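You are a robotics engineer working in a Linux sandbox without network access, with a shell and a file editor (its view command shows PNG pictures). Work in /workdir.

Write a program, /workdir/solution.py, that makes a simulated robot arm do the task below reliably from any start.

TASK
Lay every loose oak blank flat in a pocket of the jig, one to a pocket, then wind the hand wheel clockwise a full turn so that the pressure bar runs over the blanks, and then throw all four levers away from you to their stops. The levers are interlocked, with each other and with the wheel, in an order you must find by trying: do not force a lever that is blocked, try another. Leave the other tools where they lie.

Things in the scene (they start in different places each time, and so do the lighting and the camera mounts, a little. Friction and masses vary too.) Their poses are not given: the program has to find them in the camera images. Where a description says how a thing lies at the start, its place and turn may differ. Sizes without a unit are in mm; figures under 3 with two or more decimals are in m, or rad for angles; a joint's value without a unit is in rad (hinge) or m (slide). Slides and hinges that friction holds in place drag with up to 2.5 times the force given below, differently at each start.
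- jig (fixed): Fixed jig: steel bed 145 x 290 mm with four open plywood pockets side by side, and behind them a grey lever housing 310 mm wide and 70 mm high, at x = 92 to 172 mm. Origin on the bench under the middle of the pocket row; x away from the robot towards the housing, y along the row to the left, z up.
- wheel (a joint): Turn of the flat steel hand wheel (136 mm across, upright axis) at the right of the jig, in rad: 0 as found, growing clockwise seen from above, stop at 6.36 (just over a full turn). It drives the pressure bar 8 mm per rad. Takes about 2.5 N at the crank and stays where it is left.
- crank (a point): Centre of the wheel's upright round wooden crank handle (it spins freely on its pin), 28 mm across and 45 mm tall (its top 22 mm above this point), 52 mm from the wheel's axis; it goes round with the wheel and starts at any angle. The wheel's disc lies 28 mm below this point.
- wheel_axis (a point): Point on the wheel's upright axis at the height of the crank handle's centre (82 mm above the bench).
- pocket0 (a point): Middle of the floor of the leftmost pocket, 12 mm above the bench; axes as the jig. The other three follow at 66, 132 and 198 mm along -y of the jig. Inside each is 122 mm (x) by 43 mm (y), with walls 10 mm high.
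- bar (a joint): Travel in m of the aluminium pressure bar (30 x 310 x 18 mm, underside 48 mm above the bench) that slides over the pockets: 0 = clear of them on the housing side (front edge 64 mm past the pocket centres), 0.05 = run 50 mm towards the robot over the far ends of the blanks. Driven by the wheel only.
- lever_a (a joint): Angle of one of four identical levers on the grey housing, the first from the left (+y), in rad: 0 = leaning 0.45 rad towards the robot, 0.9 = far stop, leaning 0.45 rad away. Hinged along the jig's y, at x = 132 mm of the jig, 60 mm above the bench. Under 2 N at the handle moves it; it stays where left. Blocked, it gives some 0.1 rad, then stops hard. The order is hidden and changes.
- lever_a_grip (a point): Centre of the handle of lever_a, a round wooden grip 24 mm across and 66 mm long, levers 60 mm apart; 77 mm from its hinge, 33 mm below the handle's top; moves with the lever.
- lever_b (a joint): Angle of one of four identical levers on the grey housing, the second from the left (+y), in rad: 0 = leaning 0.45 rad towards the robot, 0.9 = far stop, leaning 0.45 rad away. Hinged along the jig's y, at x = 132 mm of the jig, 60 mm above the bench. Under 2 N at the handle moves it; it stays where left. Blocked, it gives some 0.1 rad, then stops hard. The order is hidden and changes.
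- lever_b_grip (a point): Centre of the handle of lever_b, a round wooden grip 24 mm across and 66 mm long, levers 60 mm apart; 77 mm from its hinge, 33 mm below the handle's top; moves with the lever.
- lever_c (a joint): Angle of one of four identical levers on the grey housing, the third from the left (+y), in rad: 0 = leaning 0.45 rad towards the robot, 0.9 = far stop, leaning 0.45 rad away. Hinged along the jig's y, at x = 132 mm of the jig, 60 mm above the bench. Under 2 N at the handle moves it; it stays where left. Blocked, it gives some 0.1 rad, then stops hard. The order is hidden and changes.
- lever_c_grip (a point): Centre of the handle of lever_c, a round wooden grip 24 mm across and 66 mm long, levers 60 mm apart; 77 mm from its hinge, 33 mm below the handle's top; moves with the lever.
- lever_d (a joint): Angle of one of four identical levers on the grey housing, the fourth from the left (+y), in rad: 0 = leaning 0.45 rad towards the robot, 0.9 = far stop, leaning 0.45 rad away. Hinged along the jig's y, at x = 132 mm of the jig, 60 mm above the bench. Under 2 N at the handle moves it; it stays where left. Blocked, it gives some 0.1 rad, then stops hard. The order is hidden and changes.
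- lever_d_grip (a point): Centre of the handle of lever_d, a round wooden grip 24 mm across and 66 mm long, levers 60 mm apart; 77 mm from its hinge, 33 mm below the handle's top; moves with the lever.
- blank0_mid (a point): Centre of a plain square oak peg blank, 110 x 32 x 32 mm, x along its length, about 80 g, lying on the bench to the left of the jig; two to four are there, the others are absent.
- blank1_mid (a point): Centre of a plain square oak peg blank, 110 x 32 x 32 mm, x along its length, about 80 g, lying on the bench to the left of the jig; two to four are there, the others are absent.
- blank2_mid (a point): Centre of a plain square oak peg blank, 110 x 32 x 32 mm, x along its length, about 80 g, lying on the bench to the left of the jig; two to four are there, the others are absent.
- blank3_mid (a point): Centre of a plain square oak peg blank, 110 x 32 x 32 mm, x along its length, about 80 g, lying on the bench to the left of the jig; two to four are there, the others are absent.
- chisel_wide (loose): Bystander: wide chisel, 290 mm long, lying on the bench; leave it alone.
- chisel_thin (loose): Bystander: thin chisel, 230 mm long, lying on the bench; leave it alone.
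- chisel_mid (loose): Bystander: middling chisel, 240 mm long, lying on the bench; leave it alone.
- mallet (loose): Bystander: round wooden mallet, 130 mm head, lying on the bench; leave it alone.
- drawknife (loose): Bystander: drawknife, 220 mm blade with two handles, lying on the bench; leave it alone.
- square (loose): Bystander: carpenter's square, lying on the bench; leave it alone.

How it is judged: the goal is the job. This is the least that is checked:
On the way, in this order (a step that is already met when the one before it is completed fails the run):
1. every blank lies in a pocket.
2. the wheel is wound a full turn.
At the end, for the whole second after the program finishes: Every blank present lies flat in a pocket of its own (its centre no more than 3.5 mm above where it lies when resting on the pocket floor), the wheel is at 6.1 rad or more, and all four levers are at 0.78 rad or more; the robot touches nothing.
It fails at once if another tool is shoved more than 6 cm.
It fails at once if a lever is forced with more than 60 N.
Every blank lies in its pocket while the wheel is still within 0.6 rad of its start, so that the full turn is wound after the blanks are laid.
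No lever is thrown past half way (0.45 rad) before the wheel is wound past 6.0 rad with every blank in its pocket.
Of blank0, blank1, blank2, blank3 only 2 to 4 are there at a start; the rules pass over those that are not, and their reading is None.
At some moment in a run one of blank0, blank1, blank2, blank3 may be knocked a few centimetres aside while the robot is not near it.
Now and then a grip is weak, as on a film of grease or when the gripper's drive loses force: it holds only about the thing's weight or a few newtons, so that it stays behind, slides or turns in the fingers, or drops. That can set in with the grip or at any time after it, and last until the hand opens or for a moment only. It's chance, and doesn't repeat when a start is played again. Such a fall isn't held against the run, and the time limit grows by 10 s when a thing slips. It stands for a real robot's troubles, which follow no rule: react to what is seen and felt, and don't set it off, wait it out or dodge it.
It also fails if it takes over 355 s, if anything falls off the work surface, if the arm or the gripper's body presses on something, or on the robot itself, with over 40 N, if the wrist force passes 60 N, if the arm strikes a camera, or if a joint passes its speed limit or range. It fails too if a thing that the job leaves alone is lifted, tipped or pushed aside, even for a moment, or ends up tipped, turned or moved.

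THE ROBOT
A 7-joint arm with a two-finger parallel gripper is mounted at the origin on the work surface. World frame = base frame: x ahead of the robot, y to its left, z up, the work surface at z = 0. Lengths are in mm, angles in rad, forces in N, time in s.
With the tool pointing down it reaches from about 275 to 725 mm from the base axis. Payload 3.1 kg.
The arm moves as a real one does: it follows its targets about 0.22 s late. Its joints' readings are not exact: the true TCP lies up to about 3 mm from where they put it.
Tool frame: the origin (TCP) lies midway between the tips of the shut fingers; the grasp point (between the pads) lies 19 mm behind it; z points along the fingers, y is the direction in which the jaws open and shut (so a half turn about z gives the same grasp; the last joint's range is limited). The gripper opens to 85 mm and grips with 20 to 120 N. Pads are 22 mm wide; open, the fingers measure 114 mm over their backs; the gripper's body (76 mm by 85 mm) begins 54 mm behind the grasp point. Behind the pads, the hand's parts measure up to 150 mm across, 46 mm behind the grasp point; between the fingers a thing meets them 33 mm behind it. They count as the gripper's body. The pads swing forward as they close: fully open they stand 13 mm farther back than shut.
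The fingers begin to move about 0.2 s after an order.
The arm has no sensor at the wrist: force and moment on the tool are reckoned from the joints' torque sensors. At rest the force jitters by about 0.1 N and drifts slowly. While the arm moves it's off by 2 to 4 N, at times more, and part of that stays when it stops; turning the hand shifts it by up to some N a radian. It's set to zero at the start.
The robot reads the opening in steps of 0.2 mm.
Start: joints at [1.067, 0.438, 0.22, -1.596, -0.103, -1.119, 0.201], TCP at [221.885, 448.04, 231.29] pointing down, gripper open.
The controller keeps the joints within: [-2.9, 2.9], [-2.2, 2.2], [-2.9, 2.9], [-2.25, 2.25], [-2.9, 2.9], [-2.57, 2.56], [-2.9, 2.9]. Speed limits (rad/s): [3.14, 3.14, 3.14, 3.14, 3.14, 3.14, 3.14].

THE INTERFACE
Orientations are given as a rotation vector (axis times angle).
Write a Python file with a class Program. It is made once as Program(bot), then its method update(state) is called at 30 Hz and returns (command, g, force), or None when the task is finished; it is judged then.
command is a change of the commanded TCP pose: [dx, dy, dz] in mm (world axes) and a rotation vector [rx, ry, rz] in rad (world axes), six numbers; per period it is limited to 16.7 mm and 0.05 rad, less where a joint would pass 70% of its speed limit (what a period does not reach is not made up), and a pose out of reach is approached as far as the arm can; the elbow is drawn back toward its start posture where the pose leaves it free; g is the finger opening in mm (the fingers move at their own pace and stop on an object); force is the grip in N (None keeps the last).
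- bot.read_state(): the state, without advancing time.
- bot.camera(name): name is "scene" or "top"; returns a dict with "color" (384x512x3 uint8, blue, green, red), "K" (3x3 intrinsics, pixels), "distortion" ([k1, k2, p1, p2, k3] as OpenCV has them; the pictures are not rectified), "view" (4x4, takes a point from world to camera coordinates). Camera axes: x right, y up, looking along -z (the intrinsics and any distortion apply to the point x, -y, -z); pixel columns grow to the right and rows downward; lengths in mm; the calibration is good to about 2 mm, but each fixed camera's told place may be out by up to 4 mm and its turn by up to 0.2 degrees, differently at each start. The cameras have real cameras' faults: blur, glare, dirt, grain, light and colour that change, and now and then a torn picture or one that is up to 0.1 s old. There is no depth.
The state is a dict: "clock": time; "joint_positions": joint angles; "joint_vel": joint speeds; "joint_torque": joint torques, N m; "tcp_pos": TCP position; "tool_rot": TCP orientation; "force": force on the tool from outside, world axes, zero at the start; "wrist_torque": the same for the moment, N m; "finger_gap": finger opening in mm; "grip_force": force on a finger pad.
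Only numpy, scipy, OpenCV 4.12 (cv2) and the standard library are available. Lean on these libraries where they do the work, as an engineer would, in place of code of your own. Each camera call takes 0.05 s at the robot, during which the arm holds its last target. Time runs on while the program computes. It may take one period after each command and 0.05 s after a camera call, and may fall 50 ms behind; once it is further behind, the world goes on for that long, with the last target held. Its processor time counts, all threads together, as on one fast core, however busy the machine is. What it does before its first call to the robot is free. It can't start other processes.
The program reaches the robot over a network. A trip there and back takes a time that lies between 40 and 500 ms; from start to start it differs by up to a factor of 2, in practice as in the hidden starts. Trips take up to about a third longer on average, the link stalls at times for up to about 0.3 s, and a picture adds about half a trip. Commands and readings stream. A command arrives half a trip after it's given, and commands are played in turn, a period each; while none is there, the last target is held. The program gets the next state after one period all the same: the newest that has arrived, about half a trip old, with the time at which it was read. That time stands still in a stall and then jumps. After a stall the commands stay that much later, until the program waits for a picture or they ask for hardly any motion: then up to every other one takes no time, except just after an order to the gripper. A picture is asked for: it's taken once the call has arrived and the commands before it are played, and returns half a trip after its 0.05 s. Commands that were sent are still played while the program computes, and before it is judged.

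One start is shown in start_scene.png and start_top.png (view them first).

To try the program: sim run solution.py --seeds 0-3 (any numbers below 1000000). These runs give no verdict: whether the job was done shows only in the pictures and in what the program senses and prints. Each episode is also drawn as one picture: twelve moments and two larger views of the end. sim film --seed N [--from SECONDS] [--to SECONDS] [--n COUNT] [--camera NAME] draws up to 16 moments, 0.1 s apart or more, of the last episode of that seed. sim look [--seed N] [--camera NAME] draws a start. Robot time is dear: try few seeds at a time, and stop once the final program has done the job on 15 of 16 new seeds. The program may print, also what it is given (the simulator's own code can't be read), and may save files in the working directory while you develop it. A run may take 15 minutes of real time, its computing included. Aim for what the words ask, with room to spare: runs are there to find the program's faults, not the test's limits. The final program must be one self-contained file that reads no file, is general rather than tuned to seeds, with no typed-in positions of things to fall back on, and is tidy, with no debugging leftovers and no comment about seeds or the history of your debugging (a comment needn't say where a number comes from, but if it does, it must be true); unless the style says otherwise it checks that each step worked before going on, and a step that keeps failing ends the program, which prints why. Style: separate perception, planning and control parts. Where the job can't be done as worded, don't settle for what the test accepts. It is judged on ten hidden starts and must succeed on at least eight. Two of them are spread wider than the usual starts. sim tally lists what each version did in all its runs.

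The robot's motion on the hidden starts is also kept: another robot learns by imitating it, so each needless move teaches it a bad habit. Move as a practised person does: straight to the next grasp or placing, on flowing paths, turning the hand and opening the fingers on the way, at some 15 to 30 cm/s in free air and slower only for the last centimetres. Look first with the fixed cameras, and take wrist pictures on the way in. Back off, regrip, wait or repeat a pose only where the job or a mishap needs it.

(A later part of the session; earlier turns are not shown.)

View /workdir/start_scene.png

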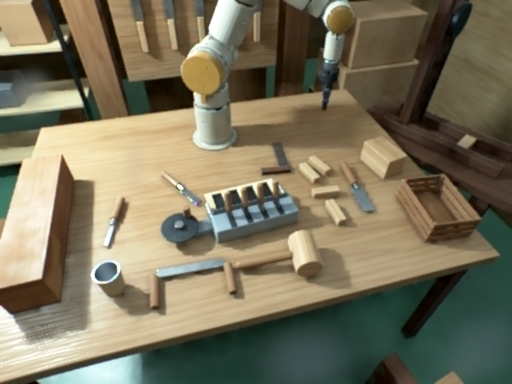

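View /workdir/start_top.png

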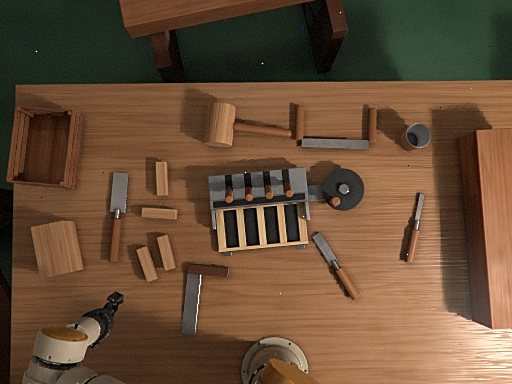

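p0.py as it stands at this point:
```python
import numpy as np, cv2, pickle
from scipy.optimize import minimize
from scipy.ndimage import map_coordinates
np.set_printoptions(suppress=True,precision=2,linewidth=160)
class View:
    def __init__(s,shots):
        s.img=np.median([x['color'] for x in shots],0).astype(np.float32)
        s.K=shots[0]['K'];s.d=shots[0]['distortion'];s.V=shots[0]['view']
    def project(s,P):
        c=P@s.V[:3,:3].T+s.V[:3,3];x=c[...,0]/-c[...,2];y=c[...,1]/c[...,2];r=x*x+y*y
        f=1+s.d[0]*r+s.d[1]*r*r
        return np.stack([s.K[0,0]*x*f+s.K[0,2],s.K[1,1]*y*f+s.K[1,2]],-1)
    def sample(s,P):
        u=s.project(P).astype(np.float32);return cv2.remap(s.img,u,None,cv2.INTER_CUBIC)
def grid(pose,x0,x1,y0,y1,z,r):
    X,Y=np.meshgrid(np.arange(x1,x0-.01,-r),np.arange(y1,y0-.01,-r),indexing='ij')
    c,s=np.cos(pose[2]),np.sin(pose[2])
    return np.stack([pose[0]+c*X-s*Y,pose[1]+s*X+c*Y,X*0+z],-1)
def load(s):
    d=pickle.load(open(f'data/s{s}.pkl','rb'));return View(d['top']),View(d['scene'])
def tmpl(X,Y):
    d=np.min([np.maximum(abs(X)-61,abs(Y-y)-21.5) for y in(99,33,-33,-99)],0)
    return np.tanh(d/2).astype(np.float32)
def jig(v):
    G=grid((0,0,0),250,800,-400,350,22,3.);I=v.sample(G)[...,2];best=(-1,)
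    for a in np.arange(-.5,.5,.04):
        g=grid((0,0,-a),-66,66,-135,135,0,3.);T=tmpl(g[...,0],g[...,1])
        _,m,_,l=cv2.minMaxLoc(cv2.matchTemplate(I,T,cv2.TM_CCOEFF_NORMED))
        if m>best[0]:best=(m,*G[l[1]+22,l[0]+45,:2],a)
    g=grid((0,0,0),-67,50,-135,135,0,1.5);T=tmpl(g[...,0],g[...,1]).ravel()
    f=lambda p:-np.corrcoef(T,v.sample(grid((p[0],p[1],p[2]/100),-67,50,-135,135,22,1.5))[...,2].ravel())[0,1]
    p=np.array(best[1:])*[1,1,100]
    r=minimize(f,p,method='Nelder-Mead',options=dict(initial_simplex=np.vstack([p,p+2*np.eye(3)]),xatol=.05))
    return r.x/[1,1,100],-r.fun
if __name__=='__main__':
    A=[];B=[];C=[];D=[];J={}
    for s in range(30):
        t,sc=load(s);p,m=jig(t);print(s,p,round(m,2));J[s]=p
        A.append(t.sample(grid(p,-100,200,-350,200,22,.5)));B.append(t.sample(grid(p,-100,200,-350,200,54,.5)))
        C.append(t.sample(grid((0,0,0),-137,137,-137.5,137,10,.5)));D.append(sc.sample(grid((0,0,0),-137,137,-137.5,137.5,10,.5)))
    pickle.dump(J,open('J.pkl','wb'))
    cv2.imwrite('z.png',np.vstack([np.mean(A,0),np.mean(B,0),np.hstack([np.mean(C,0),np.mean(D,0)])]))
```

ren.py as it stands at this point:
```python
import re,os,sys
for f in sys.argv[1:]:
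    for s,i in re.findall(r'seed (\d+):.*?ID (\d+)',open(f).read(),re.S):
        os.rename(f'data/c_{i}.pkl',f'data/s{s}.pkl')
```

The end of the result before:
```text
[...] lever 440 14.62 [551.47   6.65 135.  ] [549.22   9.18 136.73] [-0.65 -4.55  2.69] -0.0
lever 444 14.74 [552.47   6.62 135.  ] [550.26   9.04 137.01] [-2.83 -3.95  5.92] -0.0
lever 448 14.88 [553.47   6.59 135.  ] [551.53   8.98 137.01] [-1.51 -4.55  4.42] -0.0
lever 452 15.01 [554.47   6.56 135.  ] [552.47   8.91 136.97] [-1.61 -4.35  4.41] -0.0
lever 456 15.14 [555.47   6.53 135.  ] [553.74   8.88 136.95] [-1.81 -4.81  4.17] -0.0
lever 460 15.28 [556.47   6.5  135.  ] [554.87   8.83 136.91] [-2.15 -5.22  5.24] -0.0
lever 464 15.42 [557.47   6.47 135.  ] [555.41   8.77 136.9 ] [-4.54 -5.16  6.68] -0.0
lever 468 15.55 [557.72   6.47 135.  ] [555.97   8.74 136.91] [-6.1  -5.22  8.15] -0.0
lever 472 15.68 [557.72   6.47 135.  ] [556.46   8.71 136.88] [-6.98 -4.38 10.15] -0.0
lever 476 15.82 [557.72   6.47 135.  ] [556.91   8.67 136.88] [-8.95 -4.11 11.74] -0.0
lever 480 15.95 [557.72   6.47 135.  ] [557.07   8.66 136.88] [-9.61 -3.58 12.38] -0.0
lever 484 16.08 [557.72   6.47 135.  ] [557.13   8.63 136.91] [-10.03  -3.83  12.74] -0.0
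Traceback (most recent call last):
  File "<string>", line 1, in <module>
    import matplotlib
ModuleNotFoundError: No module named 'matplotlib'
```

```bash
cd /workdir; cat > part1.py <<'E'
"""Lay the oak blanks in the jig, wind the hand wheel and throw the four levers.

Three parts: perception (pictures to poses), planning (poses to grasps and paths) and
control (the arm and the sequence of the job). Units are mm, rad, N and s.
"""
from dataclasses import dataclass

import cv2
import numpy as np
from scipy.ndimage import gaussian_filter, gaussian_filter1d
from scipy.optimize import least_squares, minimize
from scipy.spatial.transform import Rotation

# Shapes of the things; places are in the jig's frame.
BLANK_LENGTH, BLANK_SIDE = 110.0, 32.0
POCKET_Y = (99.0, 33.0, -33.0, -99.0)
POCKET_LENGTH, POCKET_WIDTH = 122.0, 43.0
POCKET_FLOOR, WALL_TOP = 12.0, 22.0
WHEEL_AXIS = (90.0, -270.0)
DISC_RADIUS, DISC_TOP = 68.0, 56.0
CRANK_ARM, CRANK_WIDTH, CRANK_TOP = 52.0, 28.0, 104.0
LEVER_Y = (90.0, 30.0, -30.0, -90.0)
HINGE_X, HINGE_Z = 132.0, 60.0
LEVER_LEAN, LEVER_STOP = 0.45, 0.9
LEVER_LENGTH, HANDLE_RADIUS = 110.0, 12.0

# The robot.
PERIOD = 1 / 30
START_TCP = (221.885, 448.04, 231.29)
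FLANGE_RADIUS, FLANGE_TOP = 107.1, 10.0
PAD_WIDTH, FINGER_THICKNESS = 22.0, 14.5


class Failure(Exception):
    """A step of the job cannot be completed."""


def wrap(angle, period=2 * np.pi):
    return (angle + period / 2) % period - period / 2


def heading(angle):
    """Horizontal unit vector(s) at the given angle(s) from the x axis."""
    return np.stack([np.cos(angle), np.sin(angle), np.zeros_like(angle)], -1)


def span(low, high, step):
    return np.arange(low, high + step / 2, step)


@dataclass(eq=False)
class Frame:
    """A place and a turn on the bench."""
    x: float = 0.0
    y: float = 0.0
    yaw: float = 0.0

    def world(self, x, y, z):
        c, s = np.cos(self.yaw), np.sin(self.yaw)
        return np.stack(np.broadcast_arrays(self.x + c * x - s * y, self.y + s * x + c * y, z), -1)

    def local(self, points):
        c, s = np.cos(self.yaw), np.sin(self.yaw)
        dx, dy = points[..., 0] - self.x, points[..., 1] - self.y
        return c * dx + s * dy, c * dy - s * dx

    def grid(self, xs, ys, z):
        return self.world(xs[:, None], ys[None, :], z)

    def distance(self, other):
        return np.hypot(self.x - other.x, self.y - other.y)


@dataclass(eq=False)
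class Blank(Frame):
    """A blank, x along its length."""
    base: float = 0.0       # height of the middle of its underside
    slope: float = 0.0      # angle at which it rises along x

    @property
    def top(self):
        return self.base + BLANK_SIDE

    @property
    def centre(self):
        return np.array([self.x, self.y, self.base + BLANK_SIDE / 2])

    def covers(self, points, margin=0.0):
        x, y = self.local(points)
        return (abs(x) < BLANK_LENGTH / 2 + margin) & (abs(y) < BLANK_SIDE / 2 + margin)


class Jig(Frame):
    def height(self, points):
        """Height of the empty jig, as found, under the points; 0 beside it."""
        x, y = self.local(points)
        off_pocket = np.min([abs(y - middle) for middle in POCKET_Y], axis=0)
        parts = [
            ((x > 72) & (x < 140) & (abs(y) < 102), 165.0),                       # levers
            ((x > 64) & (x < 172) & (abs(y) < 156), 70.0),                        # bar, housing
            ((x > 2) & (x < 92) & (abs(abs(y) - 150) < 6), 48.0),                 # bar's rails
            ((abs(x) < POCKET_LENGTH / 2) & (off_pocket < POCKET_WIDTH / 2), POCKET_FLOOR),
            ((abs(x) < 72.5) & (abs(y) < 145), WALL_TOP),
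            (np.hypot(x - WHEEL_AXIS[0], y - WHEEL_AXIS[1]) < DISC_RADIUS, CRANK_TOP),
        ]
        return np.select(*zip(*parts), 0.0)


# ---------------------------------------------------------------------------------------------
# Perception
# ---------------------------------------------------------------------------------------------

class View:
    """The median of some shots of one camera, read at world points."""

    def __init__(self, shots, shift=(0.0, 0.0, 0.0)):
        stack = np.sort([shot["color"] for shot in shots], axis=0)
        self.image = stack[len(shots) // 2].astype(np.float32)
        self.matrix = np.asarray(shots[0]["K"])
        self.distortion = shots[0]["distortion"]
        self.pose = np.asarray(shots[0]["view"])
        self.shift = np.asarray(shift)      # where things seem to be, less where they are

    @property
    def eye(self):
        return np.linalg.inv(self.pose)[:3, 3] - self.shift

    def project(self, points):
        p = (points + self.shift) @ self.pose[:3, :3].T + self.pose[:3, 3]
        x, y = -p[..., 0] / p[..., 2], p[..., 1] / p[..., 2]
        k1, k2, p1, p2, k3 = self.distortion
        r2 = x * x + y * y
        radial = 1 + r2 * (k1 + r2 * (k2 + r2 * k3))
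        u = x * radial + 2 * p1 * x * y + p2 * (r2 + 2 * x * x)
        v = y * radial + 2 * p2 * x * y + p1 * (r2 + 2 * y * y)
        return np.stack([u, v], -1) @ self.matrix[:2, :2].T + self.matrix[:2, 2]

    def sample(self, grid):
        """Blue, green and red at a two-dimensional array of world points."""
        pixels = self.project(grid).astype(np.float32)
        colours = cv2.remap(self.image, pixels, None, cv2.INTER_CUBIC,
                            borderMode=cv2.BORDER_REPLICATE)
        return np.maximum(colours, 0)

    def log_sample(self, grid):
        return np.log(self.sample(grid) + 10)


def polish(score, start, steps):
    """Local maximum of score near start, and its value."""
    start, steps = np.asarray(start, float), np.asarray(steps, float)
    simplex = np.vstack([np.zeros(len(start)), np.eye(len(start))])
    best = minimize(lambda d: -score(start + d * steps), simplex[0], method="Nelder-Mead",
                    options={"initial_simplex": simplex, "xatol": 0.05, "fatol": 1.0})
    return start + best.x * steps, -best.fun


def correlation(a, b):
    a, b = a - a.mean(), b - b.mean()
    return float((a * b).sum() / (np.sqrt((a * a).sum() * (b * b).sum()) + 1e-9))


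def find_camera_shift(view):
    """The top camera's offset: where it sees the robot's round flange, which is at the origin."""
    rays = heading(np.radians(span(-84, 96, 3)))
    radii = span(FLANGE_RADIUS - 18, FLANGE_RADIUS + 22, 0.5)
    colours = view.sample(rays[:, None] * radii[:, None] + [0, 0, FLANGE_TOP])
    bench = np.median(colours[:, -10:], axis=(0, 1))
    paleness = colours[..., 0] - colours[..., 2] * bench[0] / bench[2]
    rim = radii[gaussian_filter(paleness, (0.7, 3), order=(0, 1)).argmin(axis=1)]
    fit = least_squares(lambda d: FLANGE_RADIUS + rays[:, :2] @ d - rim, [0.0, 0.0],
                        loss="soft_l1", f_scale=0.5)
    return np.append(fit.x, 0.0) if np.median(abs(fit.fun)) < 1.5 else np.zeros(3)


def find_jig(view):
    """The jig, from its pattern of dark pockets between pale walls; None if it is not seen."""
    def pattern(points):
        across = np.min([abs(points[..., 1] - y) for y in POCKET_Y], axis=0) - POCKET_WIDTH / 2
        outside = np.maximum(abs(points[..., 0]) - POCKET_LENGTH / 2, across)
        return np.tanh(outside / 2).astype(np.float32)

    area = Frame().grid(span(200, 840, 4), span(-480, 480, 4), WALL_TOP)
    red = view.sample(area)[..., 2]
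    xs, ys = span(-68, 68, 4), span(-136, 136, 4)
    matches = []
    for yaw in span(-0.7, 0.7, 0.05):
        template = pattern(Frame(yaw=-yaw).grid(xs, ys, 0.0))
        _, score, _, (j, i) = cv2.minMaxLoc(cv2.matchTemplate(red, template, cv2.TM_CCOEFF_NORMED))
        matches.append((score, *area[i + len(xs) // 2, j + len(ys) // 2, :2], yaw))

    xs, ys = span(-66, 66, 2), span(-134, 134, 2)
    template = pattern(Frame().grid(xs, ys, 0.0))
    pose, score = polish(
        lambda p: correlation(template, view.sample(Frame(*p).grid(xs, ys, WALL_TOP))[..., 2]),
        max(matches)[1:], (2, 2, 0.02))
    return Jig(*pose) if score > 0.6 else None


def warmth(view, grid):
    """How much redder than blue the points are: high on wood, low on metal."""
    colours = view.sample(grid)
    return colours[..., 2] - colours[..., 0]


def disc(radius):
    """Points that cover a horizontal disc."""
    return heading(span(0, 6, np.pi / 8))[:, None] * radius * np.sqrt(span(0.1, 0.9, 0.2))[:, None]


def find_crank(view, jig):
    """World direction from the wheel's axis to the crank; None if the crank is not seen."""
    ring = disc(CRANK_WIDTH / 2)
    handle = np.concatenate([ring + jig.world(*WHEEL_AXIS, CRANK_TOP - depth)
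                             for depth in (0, 0, 15)])

    def score(angle):
        return float(warmth(view, handle + CRANK_ARM * heading(angle)).mean())

    angles = span(0, 6.2, 0.1)
    scores = np.array([score(angle) for angle in angles])
    (angle,), best = polish(lambda p: score(p[0]), [angles[scores.argmax()]], [0.05])
    floor = np.median(scores)
    rival = scores[abs(wrap(angles - angle)) > 0.7].max()
    return angle if best - floor > max(15, 1.6 * (rival - floor)) else None


def rectangle_candidates(feature, area, step, least):
    """Poses of blank-sized rectangles in which the feature is higher than just outside them."""
    rows, cols = feature.shape
    size = int(np.hypot(rows, cols))
    best = np.full(feature.shape, -1.0, np.float32)
    best_yaw = np.zeros(feature.shape)

    def moved(image, along, across):
        return np.roll(image, (-round(along / step), -round(across / step)), (0, 1))

    for yaw in np.arange(0, np.pi, np.pi / 30):
        turn = cv2.getRotationMatrix2D((cols / 2, rows / 2), -np.degrees(yaw), 1)
        turn[:, 2] += ((size - cols) / 2, (size - rows) / 2)
        turned = cv2.warpAffine(feature, turn, (size, size), borderMode=cv2.BORDER_REPLICATE)
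        side = cv2.blur(turned, (1, round(48 / step) | 1))
        side = moved(side, 0, -step) - moved(side, 0, step)
        end = cv2.blur(turned, (round(22 / step) | 1, 1))
        end = moved(end, -step, 0) - moved(end, step, 0)
        sides = np.minimum(moved(side, 0, BLANK_SIDE / 2), -moved(side, 0, -BLANK_SIDE / 2))
        ends = np.minimum(moved(end, BLANK_LENGTH / 2, 0), -moved(end, -BLANK_LENGTH / 2, 0))
        score = np.minimum(np.minimum(moved(sides, 26, 0), moved(sides, -26, 0)), ends)
        score = cv2.warpAffine(score, turn, (cols, rows),
                               flags=cv2.INTER_LINEAR | cv2.WARP_INVERSE_MAP)
        best_yaw[score > best] = yaw
        best = np.maximum(best, score)
    peaks = np.argwhere((best > least) & (best == cv2.dilate(best, np.ones((9, 9)))))
    peaks = sorted(map(tuple, peaks), key=lambda peak: -best[peak])
    return [Blank(*area[peak][:2], best_yaw[peak]) for peak in peaks[:14]]
E
cat > t1.py <<'E'
from part1 import *
import pickle,time
np.set_printoptions(suppress=True,precision=2,linewidth=160)
ims=[];cr=[]
for s in range(30):
    d=pickle.load(open(f'data/s{s}.pkl','rb'));t=time.time();v=View(d['top']);v.shift=find_camera_shift(v);j=find_jig(v);a=find_crank(v,j);t1=time.time()
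    v=View(d['top'][:1],v.shift)
    area=Frame().grid(span(200,820,4),span(-300,700,4),32.);L=v.log_sample(area);bench=np.median(L,(0,1))
    C=rectangle_candidates(L[...,1].copy(),area,4,.02)
    print(s,np.array([j.x,j.y,j.yaw,a,find_crank(v,j),t1-t,time.time()-t1]))
    for b in C:
        if j.height(b.centre)>0: continue
        def ed(p):
            g=v.log_sample(Frame(*p).grid(span(-59,59,2),span(-20,20,2),32.))[...,1]
            return np.array([(g[6:30,4]-g[6:30,0]).mean(),(g[30:-6,4]-g[30:-6,0]).mean(),(g[6:30,-5]-g[6:30,-1]).mean(),(g[30:-6,-5]-g[30:-6,-1]).mean(),(g[4,5:-5]-g[0,5:-5]).mean(),(g[-5,5:-5]-g[-1,5:-5]).mean()])
        p,_=polish(lambda p:ed(p).mean(),[b.x,b.y,b.yaw],[2,2,.04]);b=Blank(*p)
        c=np.median(v.log_sample(b.grid(span(-45,45,5),span(-10,10,4),32.)),(0,1))-bench
        ys=span(-28,28,.25);g=gaussian_filter1d(v.sample(b.grid(span(-45,45,3),ys,32.))[...,1].mean(0),4,order=1)
        xs=span(-66,66,.25);h=gaussian_filter1d(v.sample(b.grid(xs,span(-10,10,2),32.))[...,1].mean(1),4,order=1)
        print('    ',p,'min %.2f mean %.2f  G %.2f G-R %.2f B-R %.2f  w %.1f l %.1f'%(ed(p).min(),ed(p).mean(),c[1],c[1]-c[2],c[0]-c[2],ys[g.argmin()]-ys[g.argmax()],xs[h.argmin()]-xs[h.argmax()]))
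    I=v.sample(Frame(*j.world(*WHEEL_AXIS,0)[:2]).grid(-span(-100,100,1),-span(-100,100,1),104.)).clip(0,255).astype('u1')
    cv2.circle(I,(round(100-52*np.sin(a)),round(100-52*np.cos(a))),14,(0,255,0));cr.append(I)
cv2.imwrite('z.png',np.vstack([np.hstack(cr[i:i+6]) for i in range(0,30,6)]))
E
python3 t1.py
```

View /workdir/z.png

```text
0 [486.09 -81.51  -0.02   1.73   1.73   0.07   0.04]
     [528.66 479.14   2.49] min 0.45 mean 1.02  G 0.47 G-R 0.07 B-R 0.12  w 32.0 l 111.8
     [565.19 228.82   1.2 ] min 0.51 mean 1.08  G 0.39 G-R 0.04 B-R 0.11  w 31.5 l 110.5
     [569.14 335.81   0.18] min 0.54 mean 0.65  G 0.31 G-R 0.05 B-R 0.14  w 35.8 l 109.2
     [ 580.12 -241.82    0.98] min 0.16 mean 0.34  G 0.45 G-R 0.31 B-R 0.64  w 34.0 l 90.2
     [ 551.53 -239.45    2.43] min 0.18 mean 0.34  G 0.15 G-R 0.21 B-R 0.41  w 20.8 l -4.5
1 [475.42  26.59   0.09   5.82   5.81   0.06   0.04]
     [393.32 280.2    2.94] min 0.80 mean 1.06  G 0.44 G-R 0.06 B-R 0.05  w 32.2 l 109.5
     [499.4  320.64   2.41] min 0.87 mean 1.00  G 0.46 G-R 0.06 B-R 0.04  w 32.5 l 110.0
     [529.03 427.33   1.95] min 0.89 mean 1.09  G 0.42 G-R 0.05 B-R 0.02  w 32.2 l 109.0
     [ 557.76 -126.57    2.45] min 0.03 mean 0.31  G 0.30 G-R 0.27 B-R 0.54  w 13.5 l -4.8
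     [ 764.34 -178.94    1.69] min 0.03 mean 0.91  G 0.59 G-R 0.28 B-R 0.58  w 30.2 l -6.0
2 [467.68 -68.02  -0.08   5.24   5.24   0.06   0.04]
     [676.04 216.44   1.33] min 0.84 mean 1.36  G 0.55 G-R 0.09 B-R 0.14  w 31.5 l 112.8
     [391.84 261.56   1.22] min 0.98 mean 1.61  G 0.51 G-R 0.08 B-R 0.11  w 33.0 l 112.8
     [586.94 299.4    0.2 ] min 0.81 mean 1.23  G 0.53 G-R 0.09 B-R 0.14  w 35.0 l 109.2
     [347.18 368.58   0.14] min 0.39 mean 1.09  G 0.45 G-R 0.08 B-R 0.11  w 37.5 l 108.8
     [ 563.2  -226.66    1.03] min 0.00 mean 0.56  G 0.48 G-R 0.35 B-R 0.74  w 34.8 l 85.0
     [ 358.73 -251.92    0.55] min 0.06 mean 1.27  G 0.47 G-R 0.30 B-R 0.69  w 30.0 l -5.5
     [ 522.83 -226.58    2.39] min 0.23 mean 0.53  G 0.24 G-R 0.28 B-R 0.58  w 32.8 l -5.2
3 [424.61 -53.02   0.01   0.95   0.95   0.06   0.04]
     [544.29 349.22   0.51] min 0.73 mean 1.21  G 0.44 G-R 0.07 B-R 0.07  w 35.8 l 112.2
     [370.   336.14   0.76] min 0.66 mean 1.40  G 0.48 G-R 0.09 B-R 0.11  w 36.0 l 111.0
     [ 669.54 -271.62    1.03] min -0.01 mean 1.10  G 0.54 G-R 0.26 B-R 0.61  w 28.8 l -7.0
     [ 396.1  -246.75    0.17] min 0.32 mean 0.93  G 0.53 G-R 0.26 B-R 0.61  w 30.2 l 97.0
     [ 504.26 -214.89    2.11] min 0.19 mean 0.39  G -0.23 G-R 0.18 B-R 0.48  w 26.8 l 13.8
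4 [442.78 -78.67   0.07   0.7    0.7    0.05   0.04]
     [504.34 331.93   1.95] min 0.81 mean 1.18  G 0.38 G-R 0.05 B-R 0.06  w 33.5 l 112.8
     [540.94 150.24   0.03] min 0.96 mean 1.76  G 0.40 G-R 0.06 B-R 0.07  w 31.5 l 108.8
     [609.96 300.64   1.63] min 0.43 mean 0.86  G 0.44 G-R 0.07 B-R 0.08  w 30.5 l 111.8
     [391.99 320.36   3.06] min 0.50 mean 0.95  G 0.28 G-R 0.04 B-R 0.02  w 35.8 l 108.2
5 [467.38 -97.65  -0.04   3.38   3.38   0.06   0.04]
     [577.42 272.74   2.75] min 0.77 mean 0.96  G 0.47 G-R 0.12 B-R 0.10  w 35.2 l 109.0
     [379.76 354.48   0.58] min 0.73 mean 1.19  G 0.47 G-R 0.12 B-R 0.09  w 32.0 l 110.8
     [475.83 453.8    1.82] min 0.61 mean 1.09  G 0.42 G-R 0.10 B-R 0.06  w 33.2 l 114.5
     [394.18 245.88   2.86] min 0.74 mean 1.08  G 0.47 G-R 0.10 B-R 0.06  w 34.2 l 109.5
6 [ 432.08 -108.56    0.09    3.45    3.45    0.06    0.04]
     [443.41 444.83   0.32] min 0.27 mean 1.01  G 0.42 G-R 0.07 B-R 0.10  w 38.0 l 109.5
     [511.02 329.07   1.05] min 0.85 mean 1.59  G 0.56 G-R 0.11 B-R 0.15  w 33.0 l -7.2
     [456.01 224.96   1.02] min 0.90 mean 1.54  G 0.57 G-R 0.11 B-R 0.15  w 33.2 l -7.0
     [ 733.25 -264.78    1.65] min 0.01 mean 1.53  G 0.94 G-R 0.33 B-R 0.71  w 29.0 l -6.5
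7 [495.86 -29.62  -0.05   1.97   1.97   0.06   0.04]
     [558.52 231.34   1.51] min 0.65 mean 1.34  G 0.27 G-R 0.05 B-R 0.01  w 31.2 l 110.2
     [336.63 360.99   0.3 ] min 0.43 mean 0.89  G 0.19 G-R 0.02 B-R -0.06  w 36.8 l 109.0
     [683.28 -21.69   0.64] min -0.01 mean 0.35  G 0.15 G-R 0.10 B-R 0.13  w 37.8 l 127.8
8 [446.48 -56.81   0.06   5.5    5.5    0.05   0.04]
     [421.45 277.32   2.74] min 1.13 mean 1.79  G 0.54 G-R 0.09 B-R 0.17  w 35.0 l 110.5
     [663.91 262.49   1.21] min 1.00 mean 1.81  G 0.67 G-R 0.12 B-R 0.26  w 32.0 l 113.2
     [558.47 282.81   1.55] min 0.85 mean 1.67  G 0.68 G-R 0.10 B-R 0.23  w 31.2 l 112.5
     [ 341.98 -245.96    0.61] min 0.20 mean 1.34  G 0.59 G-R 0.33 B-R 0.76  w 30.5 l 96.5
9 [499.84 -91.91  -0.02   2.34   2.34   0.06   0.04]
     [622.12 152.37   1.84] min 0.72 mean 1.31  G 0.34 G-R 0.22 B-R 0.28  w 34.2 l 109.8
     [612.29 272.44   1.44] min 0.64 mean 1.19  G 0.32 G-R 0.20 B-R 0.24  w 31.8 l 111.5
     [561.7  422.61   0.85] min 0.42 mean 0.77  G 0.26 G-R 0.14 B-R 0.14  w 33.5 l 116.0
     [487.18 286.18   2.36] min 0.60 mean 0.89  G 0.32 G-R 0.20 B-R 0.22  w 35.0 l 111.2
10 [ 440.32 -103.39    0.07    2.81    2.81    0.05    0.04]
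     [365.22 286.01   1.34] min 0.89 mean 1.32  G 0.43 G-R 0.06 B-R 0.03  w 32.2 l 112.2
     [514.3  260.05   2.37] min 0.85 mean 1.39  G 0.44 G-R 0.06 B-R 0.02  w 34.2 l 111.0
11 [450.54 -62.34   0.07   4.37   4.38   0.05   0.04]
     [601.53 210.59   2.27] min 0.62 mean 1.03  G 0.20 G-R 0.09 B-R 0.04  w 34.8 l 110.2
     [609.97 315.67   2.31] min 0.53 mean 0.82  G 0.16 G-R 0.05 B-R -0.00  w 36.5 l 110.2
     [518.19 438.92   2.42] min 0.32 mean 0.71  G 0.17 G-R 0.06 B-R 0.01  w 37.5 l 112.2
     [405.16 320.76   0.79] min 0.41 mean 0.66  G 0.31 G-R 0.20 B-R 0.22  w 36.0 l 112.8
12 [549.42  55.91   0.07   0.9    0.9    0.05   0.04]
     [545.51 421.88   1.89] min 0.65 mean 0.92  G 0.20 G-R 0.05 B-R 0.09  w 34.2 l 112.8
     [377.61 348.55   0.91] min 0.53 mean 0.97  G -0.14 G-R 0.05 B-R 0.07  w 31.8 l 108.8
     [609.92 320.15   2.16] min 0.55 mean 0.91  G 0.29 G-R 0.06 B-R 0.10  w 36.0 l 108.8
     [423.67 -93.26   0.62] min 0.28 mean 0.51  G 0.47 G-R 0.30 B-R 0.63  w 28.5 l 92.5
     [ 760.31 -107.26    1.43] min 0.09 mean 0.38  G 0.12 G-R 0.19 B-R 0.27  w 30.5 l -10.2
13 [511.32  53.72   0.06   1.69   1.69   0.06   0.04]
     [536.56 330.23   3.02] min 0.67 mean 1.11  G 0.40 G-R 0.05 B-R 0.03  w 35.0 l -8.0
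     [651.7  301.77   3.  ] min 0.70 mean 1.18  G 0.37 G-R 0.05 B-R 0.03  w 35.2 l -7.5
     [397.   432.27   0.44] min 0.41 mean 0.99  G 0.40 G-R 0.06 B-R 0.06  w 37.8 l 110.0
     [618.01 -94.91   1.11] min 0.24 mean 0.42  G 0.29 G-R 0.29 B-R 0.61  w 32.5 l 100.8
     [386.27 -70.91   0.59] min 0.48 mean 0.96  G 0.60 G-R 0.31 B-R 0.61  w 29.0 l 94.0
     [595.45 316.43   2.8 ] min 0.04 mean 0.43  G 0.40 G-R 0.05 B-R 0.04  w 34.8 l -8.0
     [662.98 221.08   1.61] min 0.18 mean 0.69  G -0.13 G-R 0.15 B-R 0.40  w 28.5 l -63.8
14 [433.72  64.71   0.08   4.55   4.55   0.05   0.04]
     [486.62 349.26   1.7 ] min 0.69 mean 1.28  G 0.22 G-R 0.10 B-R 0.10  w 32.2 l 112.8
     [427.92 314.71   1.61] min 0.85 mean 1.18  G 0.32 G-R 0.11 B-R 0.11  w 31.8 l 113.0
     [484.7  -87.84   2.57] min 0.16 mean 0.36  G -0.05 G-R 0.12 B-R 0.19  w 30.8 l 18.5
15 [470.85 -71.28   0.08   5.84   5.84   0.06   0.04]
     [483.54 196.29   1.13] min 0.59 mean 1.10  G 0.31 G-R 0.08 B-R 0.14  w 31.0 l 111.0
     [573.67 361.62   2.33] min 0.21 mean 0.81  G 0.30 G-R 0.09 B-R 0.16  w 36.0 l 109.2
     [ 324.61 -150.81    0.75] min 0.29 mean 1.01  G 0.81 G-R 0.30 B-R 0.69  w 29.5 l -5.5
16 [504.08 -41.85  -0.02   5.44   5.44   0.06   0.04]
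     [340.74 345.19   1.99] min 0.66 mean 1.52  G 0.34 G-R 0.09 B-R 0.07  w 31.8 l 113.8
     [538.54 312.11   2.76] min 0.59 mean 1.10  G 0.48 G-R 0.12 B-R 0.10  w 36.5 l 109.0
     [559.5  428.71   0.02] min 0.16 mean 0.90  G 0.41 G-R 0.10 B-R 0.06  w 38.2 l 111.5
     [ 610.12 -194.75    0.93] min 0.03 mean 0.45  G 0.38 G-R 0.29 B-R 0.61  w 41.0 l 115.2
17 [529.99 -13.02   0.1    2.58   2.58   0.06   0.04]
     [476.18 227.99   0.94] min 0.83 mean 1.37  G 0.48 G-R 0.07 B-R 0.09  w 32.8 l 110.5
     [603.39 366.11   1.59] min 0.62 mean 1.17  G 0.48 G-R 0.08 B-R 0.11  w 30.5 l 114.0
     [ 436.57 -161.08    0.64] min -0.00 mean 0.74  G 0.24 G-R 0.27 B-R 0.60  w 31.0 l -5.8
18 [509.69 -65.2    0.01   4.31   4.31   0.06   0.04]
     [574.58 327.89   1.05] min 0.68 mean 0.96  G 0.27 G-R 0.11 B-R 0.10  w 31.2 l 113.8
     [534.33 211.63   1.43] min 0.65 mean 1.22  G 0.36 G-R 0.19 B-R 0.23  w 31.8 l 111.5
     [378.28 288.56   0.56] min 0.52 mean 1.00  G 0.31 G-R 0.14 B-R 0.14  w 35.5 l 109.5
19 [537.3  -96.87  -0.05   3.79   3.79   0.05   0.04]
     [486.03 213.06   2.24] min 0.66 mean 1.21  G 0.34 G-R 0.05 B-R 0.08  w 32.8 l 109.8
     [562.47 352.05   0.58] min 0.67 mean 0.91  G 0.24 G-R 0.04 B-R 0.04  w 34.5 l 112.2
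     [665.67 254.15   1.42] min 0.34 mean 0.83  G 0.21 G-R 0.01 B-R -0.01  w 31.0 l 112.0
     [398.16 442.13   1.8 ] min 0.52 mean 0.78  G 0.27 G-R 0.05 B-R 0.07  w 31.0 l 114.2
20 [504.16  -2.56   0.04   4.7    4.69   0.05   0.04]
     [424.18 318.77   0.89] min 0.91 mean 1.32  G 0.52 G-R 0.06 B-R 0.02  w 34.8 l 112.2
     [485.37 240.1    2.84] min 0.78 mean 1.28  G 0.66 G-R 0.05 B-R 0.01  w 34.5 l 109.2
     [ 327.18 -121.39    0.73] min 0.30 mean 1.24  G 0.36 G-R 0.26 B-R 0.57  w 30.2 l 97.0
21 [486.59 -42.93   0.01   4.61   4.62   0.06   0.04]
     [498.78 279.87   0.88] min 0.74 mean 1.33  G 0.33 G-R 0.05 B-R 0.07  w 33.0 l 111.8
     [644.58 294.2    0.82] min 0.60 mean 1.18  G 0.37 G-R 0.06 B-R 0.09  w 32.2 l 111.5
22 [439.61 -32.42   0.08   4.16   4.16   0.05   0.04]
     [644.96 304.02   1.46] min 1.03 mean 1.74  G 0.66 G-R 0.16 B-R 0.23  w 32.0 l 109.8
     [535.25 470.66   0.39] min 0.15 mean 1.15  G 0.33 G-R 0.14 B-R 0.17  w 38.0 l 109.5
     [ 311.45 -153.65    0.6 ] min 0.16 mean 0.44  G 0.35 G-R 0.26 B-R 0.56  w 29.5 l 95.5
23 [445.06 -28.76  -0.04   0.43   0.43   0.06   0.04]
     [417.04 196.46   0.49] min 0.55 mean 1.07  G 0.28 G-R 0.04 B-R -0.02  w 34.5 l 109.2
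     [639.2  315.11   0.45] min 0.82 mean 1.22  G 0.41 G-R 0.09 B-R 0.09  w 34.2 l 109.2
     [356.71 374.65   1.73] min 0.43 mean 0.77  G 0.16 G-R 0.02 B-R -0.06  w 31.5 l 113.8
     [446.24 166.02   0.49] min 0.17 mean 0.28  G -0.01 G-R -0.04 B-R -0.07  w -5.2 l 47.8
     [ 381.6  -242.5     0.49] min 0.10 mean 0.61  G 0.53 G-R 0.22 B-R 0.59  w 29.5 l 97.0
24 [450.26 -76.02   0.03   3.7    3.7    0.05   0.04]
     [414.67 234.24   2.36] min 0.90 mean 1.78  G 0.52 G-R 0.09 B-R 0.13  w 33.2 l 111.2
     [571.02 140.19   2.98] min 0.64 mean 1.65  G 0.50 G-R 0.08 B-R 0.10  w 32.2 l 110.0
     [523.18 356.01   1.72] min 0.85 mean 1.07  G 0.50 G-R 0.09 B-R 0.12  w 31.0 l 113.0
     [ 323.99 -253.1     0.63] min 0.21 mean 1.50  G 0.79 G-R 0.27 B-R 0.66  w 30.2 l 97.5
     [ 511.28 -240.06   -0.09] min 0.15 mean 0.85  G 0.31 G-R 0.20 B-R 0.57  w 10.5 l 47.5
25 [437.98 -34.54  -0.05   5.39   5.4    0.05   0.04]
     [536.03 231.67   2.07] min 1.03 mean 1.45  G 0.54 G-R 0.05 B-R 0.08  w 34.5 l 110.2
     [530.63 372.88   2.74] min 0.62 mean 1.06  G 0.47 G-R 0.05 B-R 0.07  w 36.8 l 108.5
     [ 536.72 -189.62    0.99] min -0.03 mean 0.44  G 0.39 G-R 0.30 B-R 0.64  w 36.8 l 104.0
     [ 336.76 -222.2     0.61] min 0.39 mean 0.77  G 0.62 G-R 0.27 B-R 0.62  w 28.5 l 98.0
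26 [478.97  33.32   0.08   2.35   2.35   0.06   0.04]
     [541.17 286.02   1.88] min 1.06 mean 1.77  G 0.47 G-R 0.09 B-R 0.10  w 33.2 l 110.0
     [505.07 478.55   1.58] min 0.33 mean 1.06  G 0.37 G-R 0.07 B-R 0.07  w 31.0 l 115.5
     [ 367.39 -148.24    0.53] min 0.14 mean 1.22  G 0.61 G-R 0.32 B-R 0.67  w 29.5 l -9.0
27 [562.06  53.41  -0.07   2.13   2.13   0.06   0.04]
     [588.65 309.8    0.84] min 1.00 mean 1.70  G 0.35 G-R 0.11 B-R 0.14  w 32.5 l 113.5
     [432.3  403.88   0.5 ] min 0.64 mean 1.24  G 0.45 G-R 0.13 B-R 0.17  w 36.5 l 109.2
     [442.38 283.99   1.58] min 0.57 mean 1.29  G 0.42 G-R 0.10 B-R 0.13  w 31.5 l 112.2
     [547.38 441.34   0.26] min 0.40 mean 1.12  G 0.35 G-R 0.11 B-R 0.13  w 37.2 l 109.2
     [ 621.41 -107.56    2.36] min 0.23 mean 0.53  G 0.01 G-R 0.29 B-R 0.69  w 31.5 l -5.0
     [ 448.12 -131.73    0.51] min 0.06 mean 1.35  G 0.65 G-R 0.35 B-R 0.72  w 30.2 l 95.8
     [449.43 413.19   0.5 ] min -0.00 mean 0.71  G 0.44 G-R 0.13 B-R 0.17  w 36.5 l -13.0
28 [431.41 -59.95  -0.07   4.31   4.31   0.05   0.04]
     [452.48 474.42   2.38] min 0.68 mean 1.18  G 0.35 G-R 0.09 B-R 0.11  w 31.8 l 113.5
     [551.43 433.88   2.51] min 0.28 mean 0.94  G 0.27 G-R 0.05 B-R 0.05  w 38.0 l 111.0
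     [494.06 352.25   2.78] min 0.48 mean 0.88  G 0.24 G-R 0.04 B-R 0.02  w 36.8 l 109.8
     [ 344.35 -253.25    0.55] min 0.02 mean 0.95  G 0.35 G-R 0.25 B-R 0.60  w 30.8 l 95.8
     [499.36 454.49   2.99] min 0.21 mean 0.27  G 0.29 G-R 0.06 B-R 0.06  w 32.8 l -9.8
29 [522.02  65.82   0.07   4.32   4.32   0.05   0.04]
     [492.58 459.31   0.42] min 0.39 mean 0.96  G 0.38 G-R 0.08 B-R 0.10  w 37.8 l 110.8
     [585.58 358.76   2.78] min 0.53 mean 1.17  G 0.41 G-R 0.10 B-R 0.14  w 37.2 l 109.2
     [ 381.36 -177.76    0.88] min 0.13 mean 1.09  G 0.53 G-R 0.32 B-R 0.69  w 29.8 l -5.5
```

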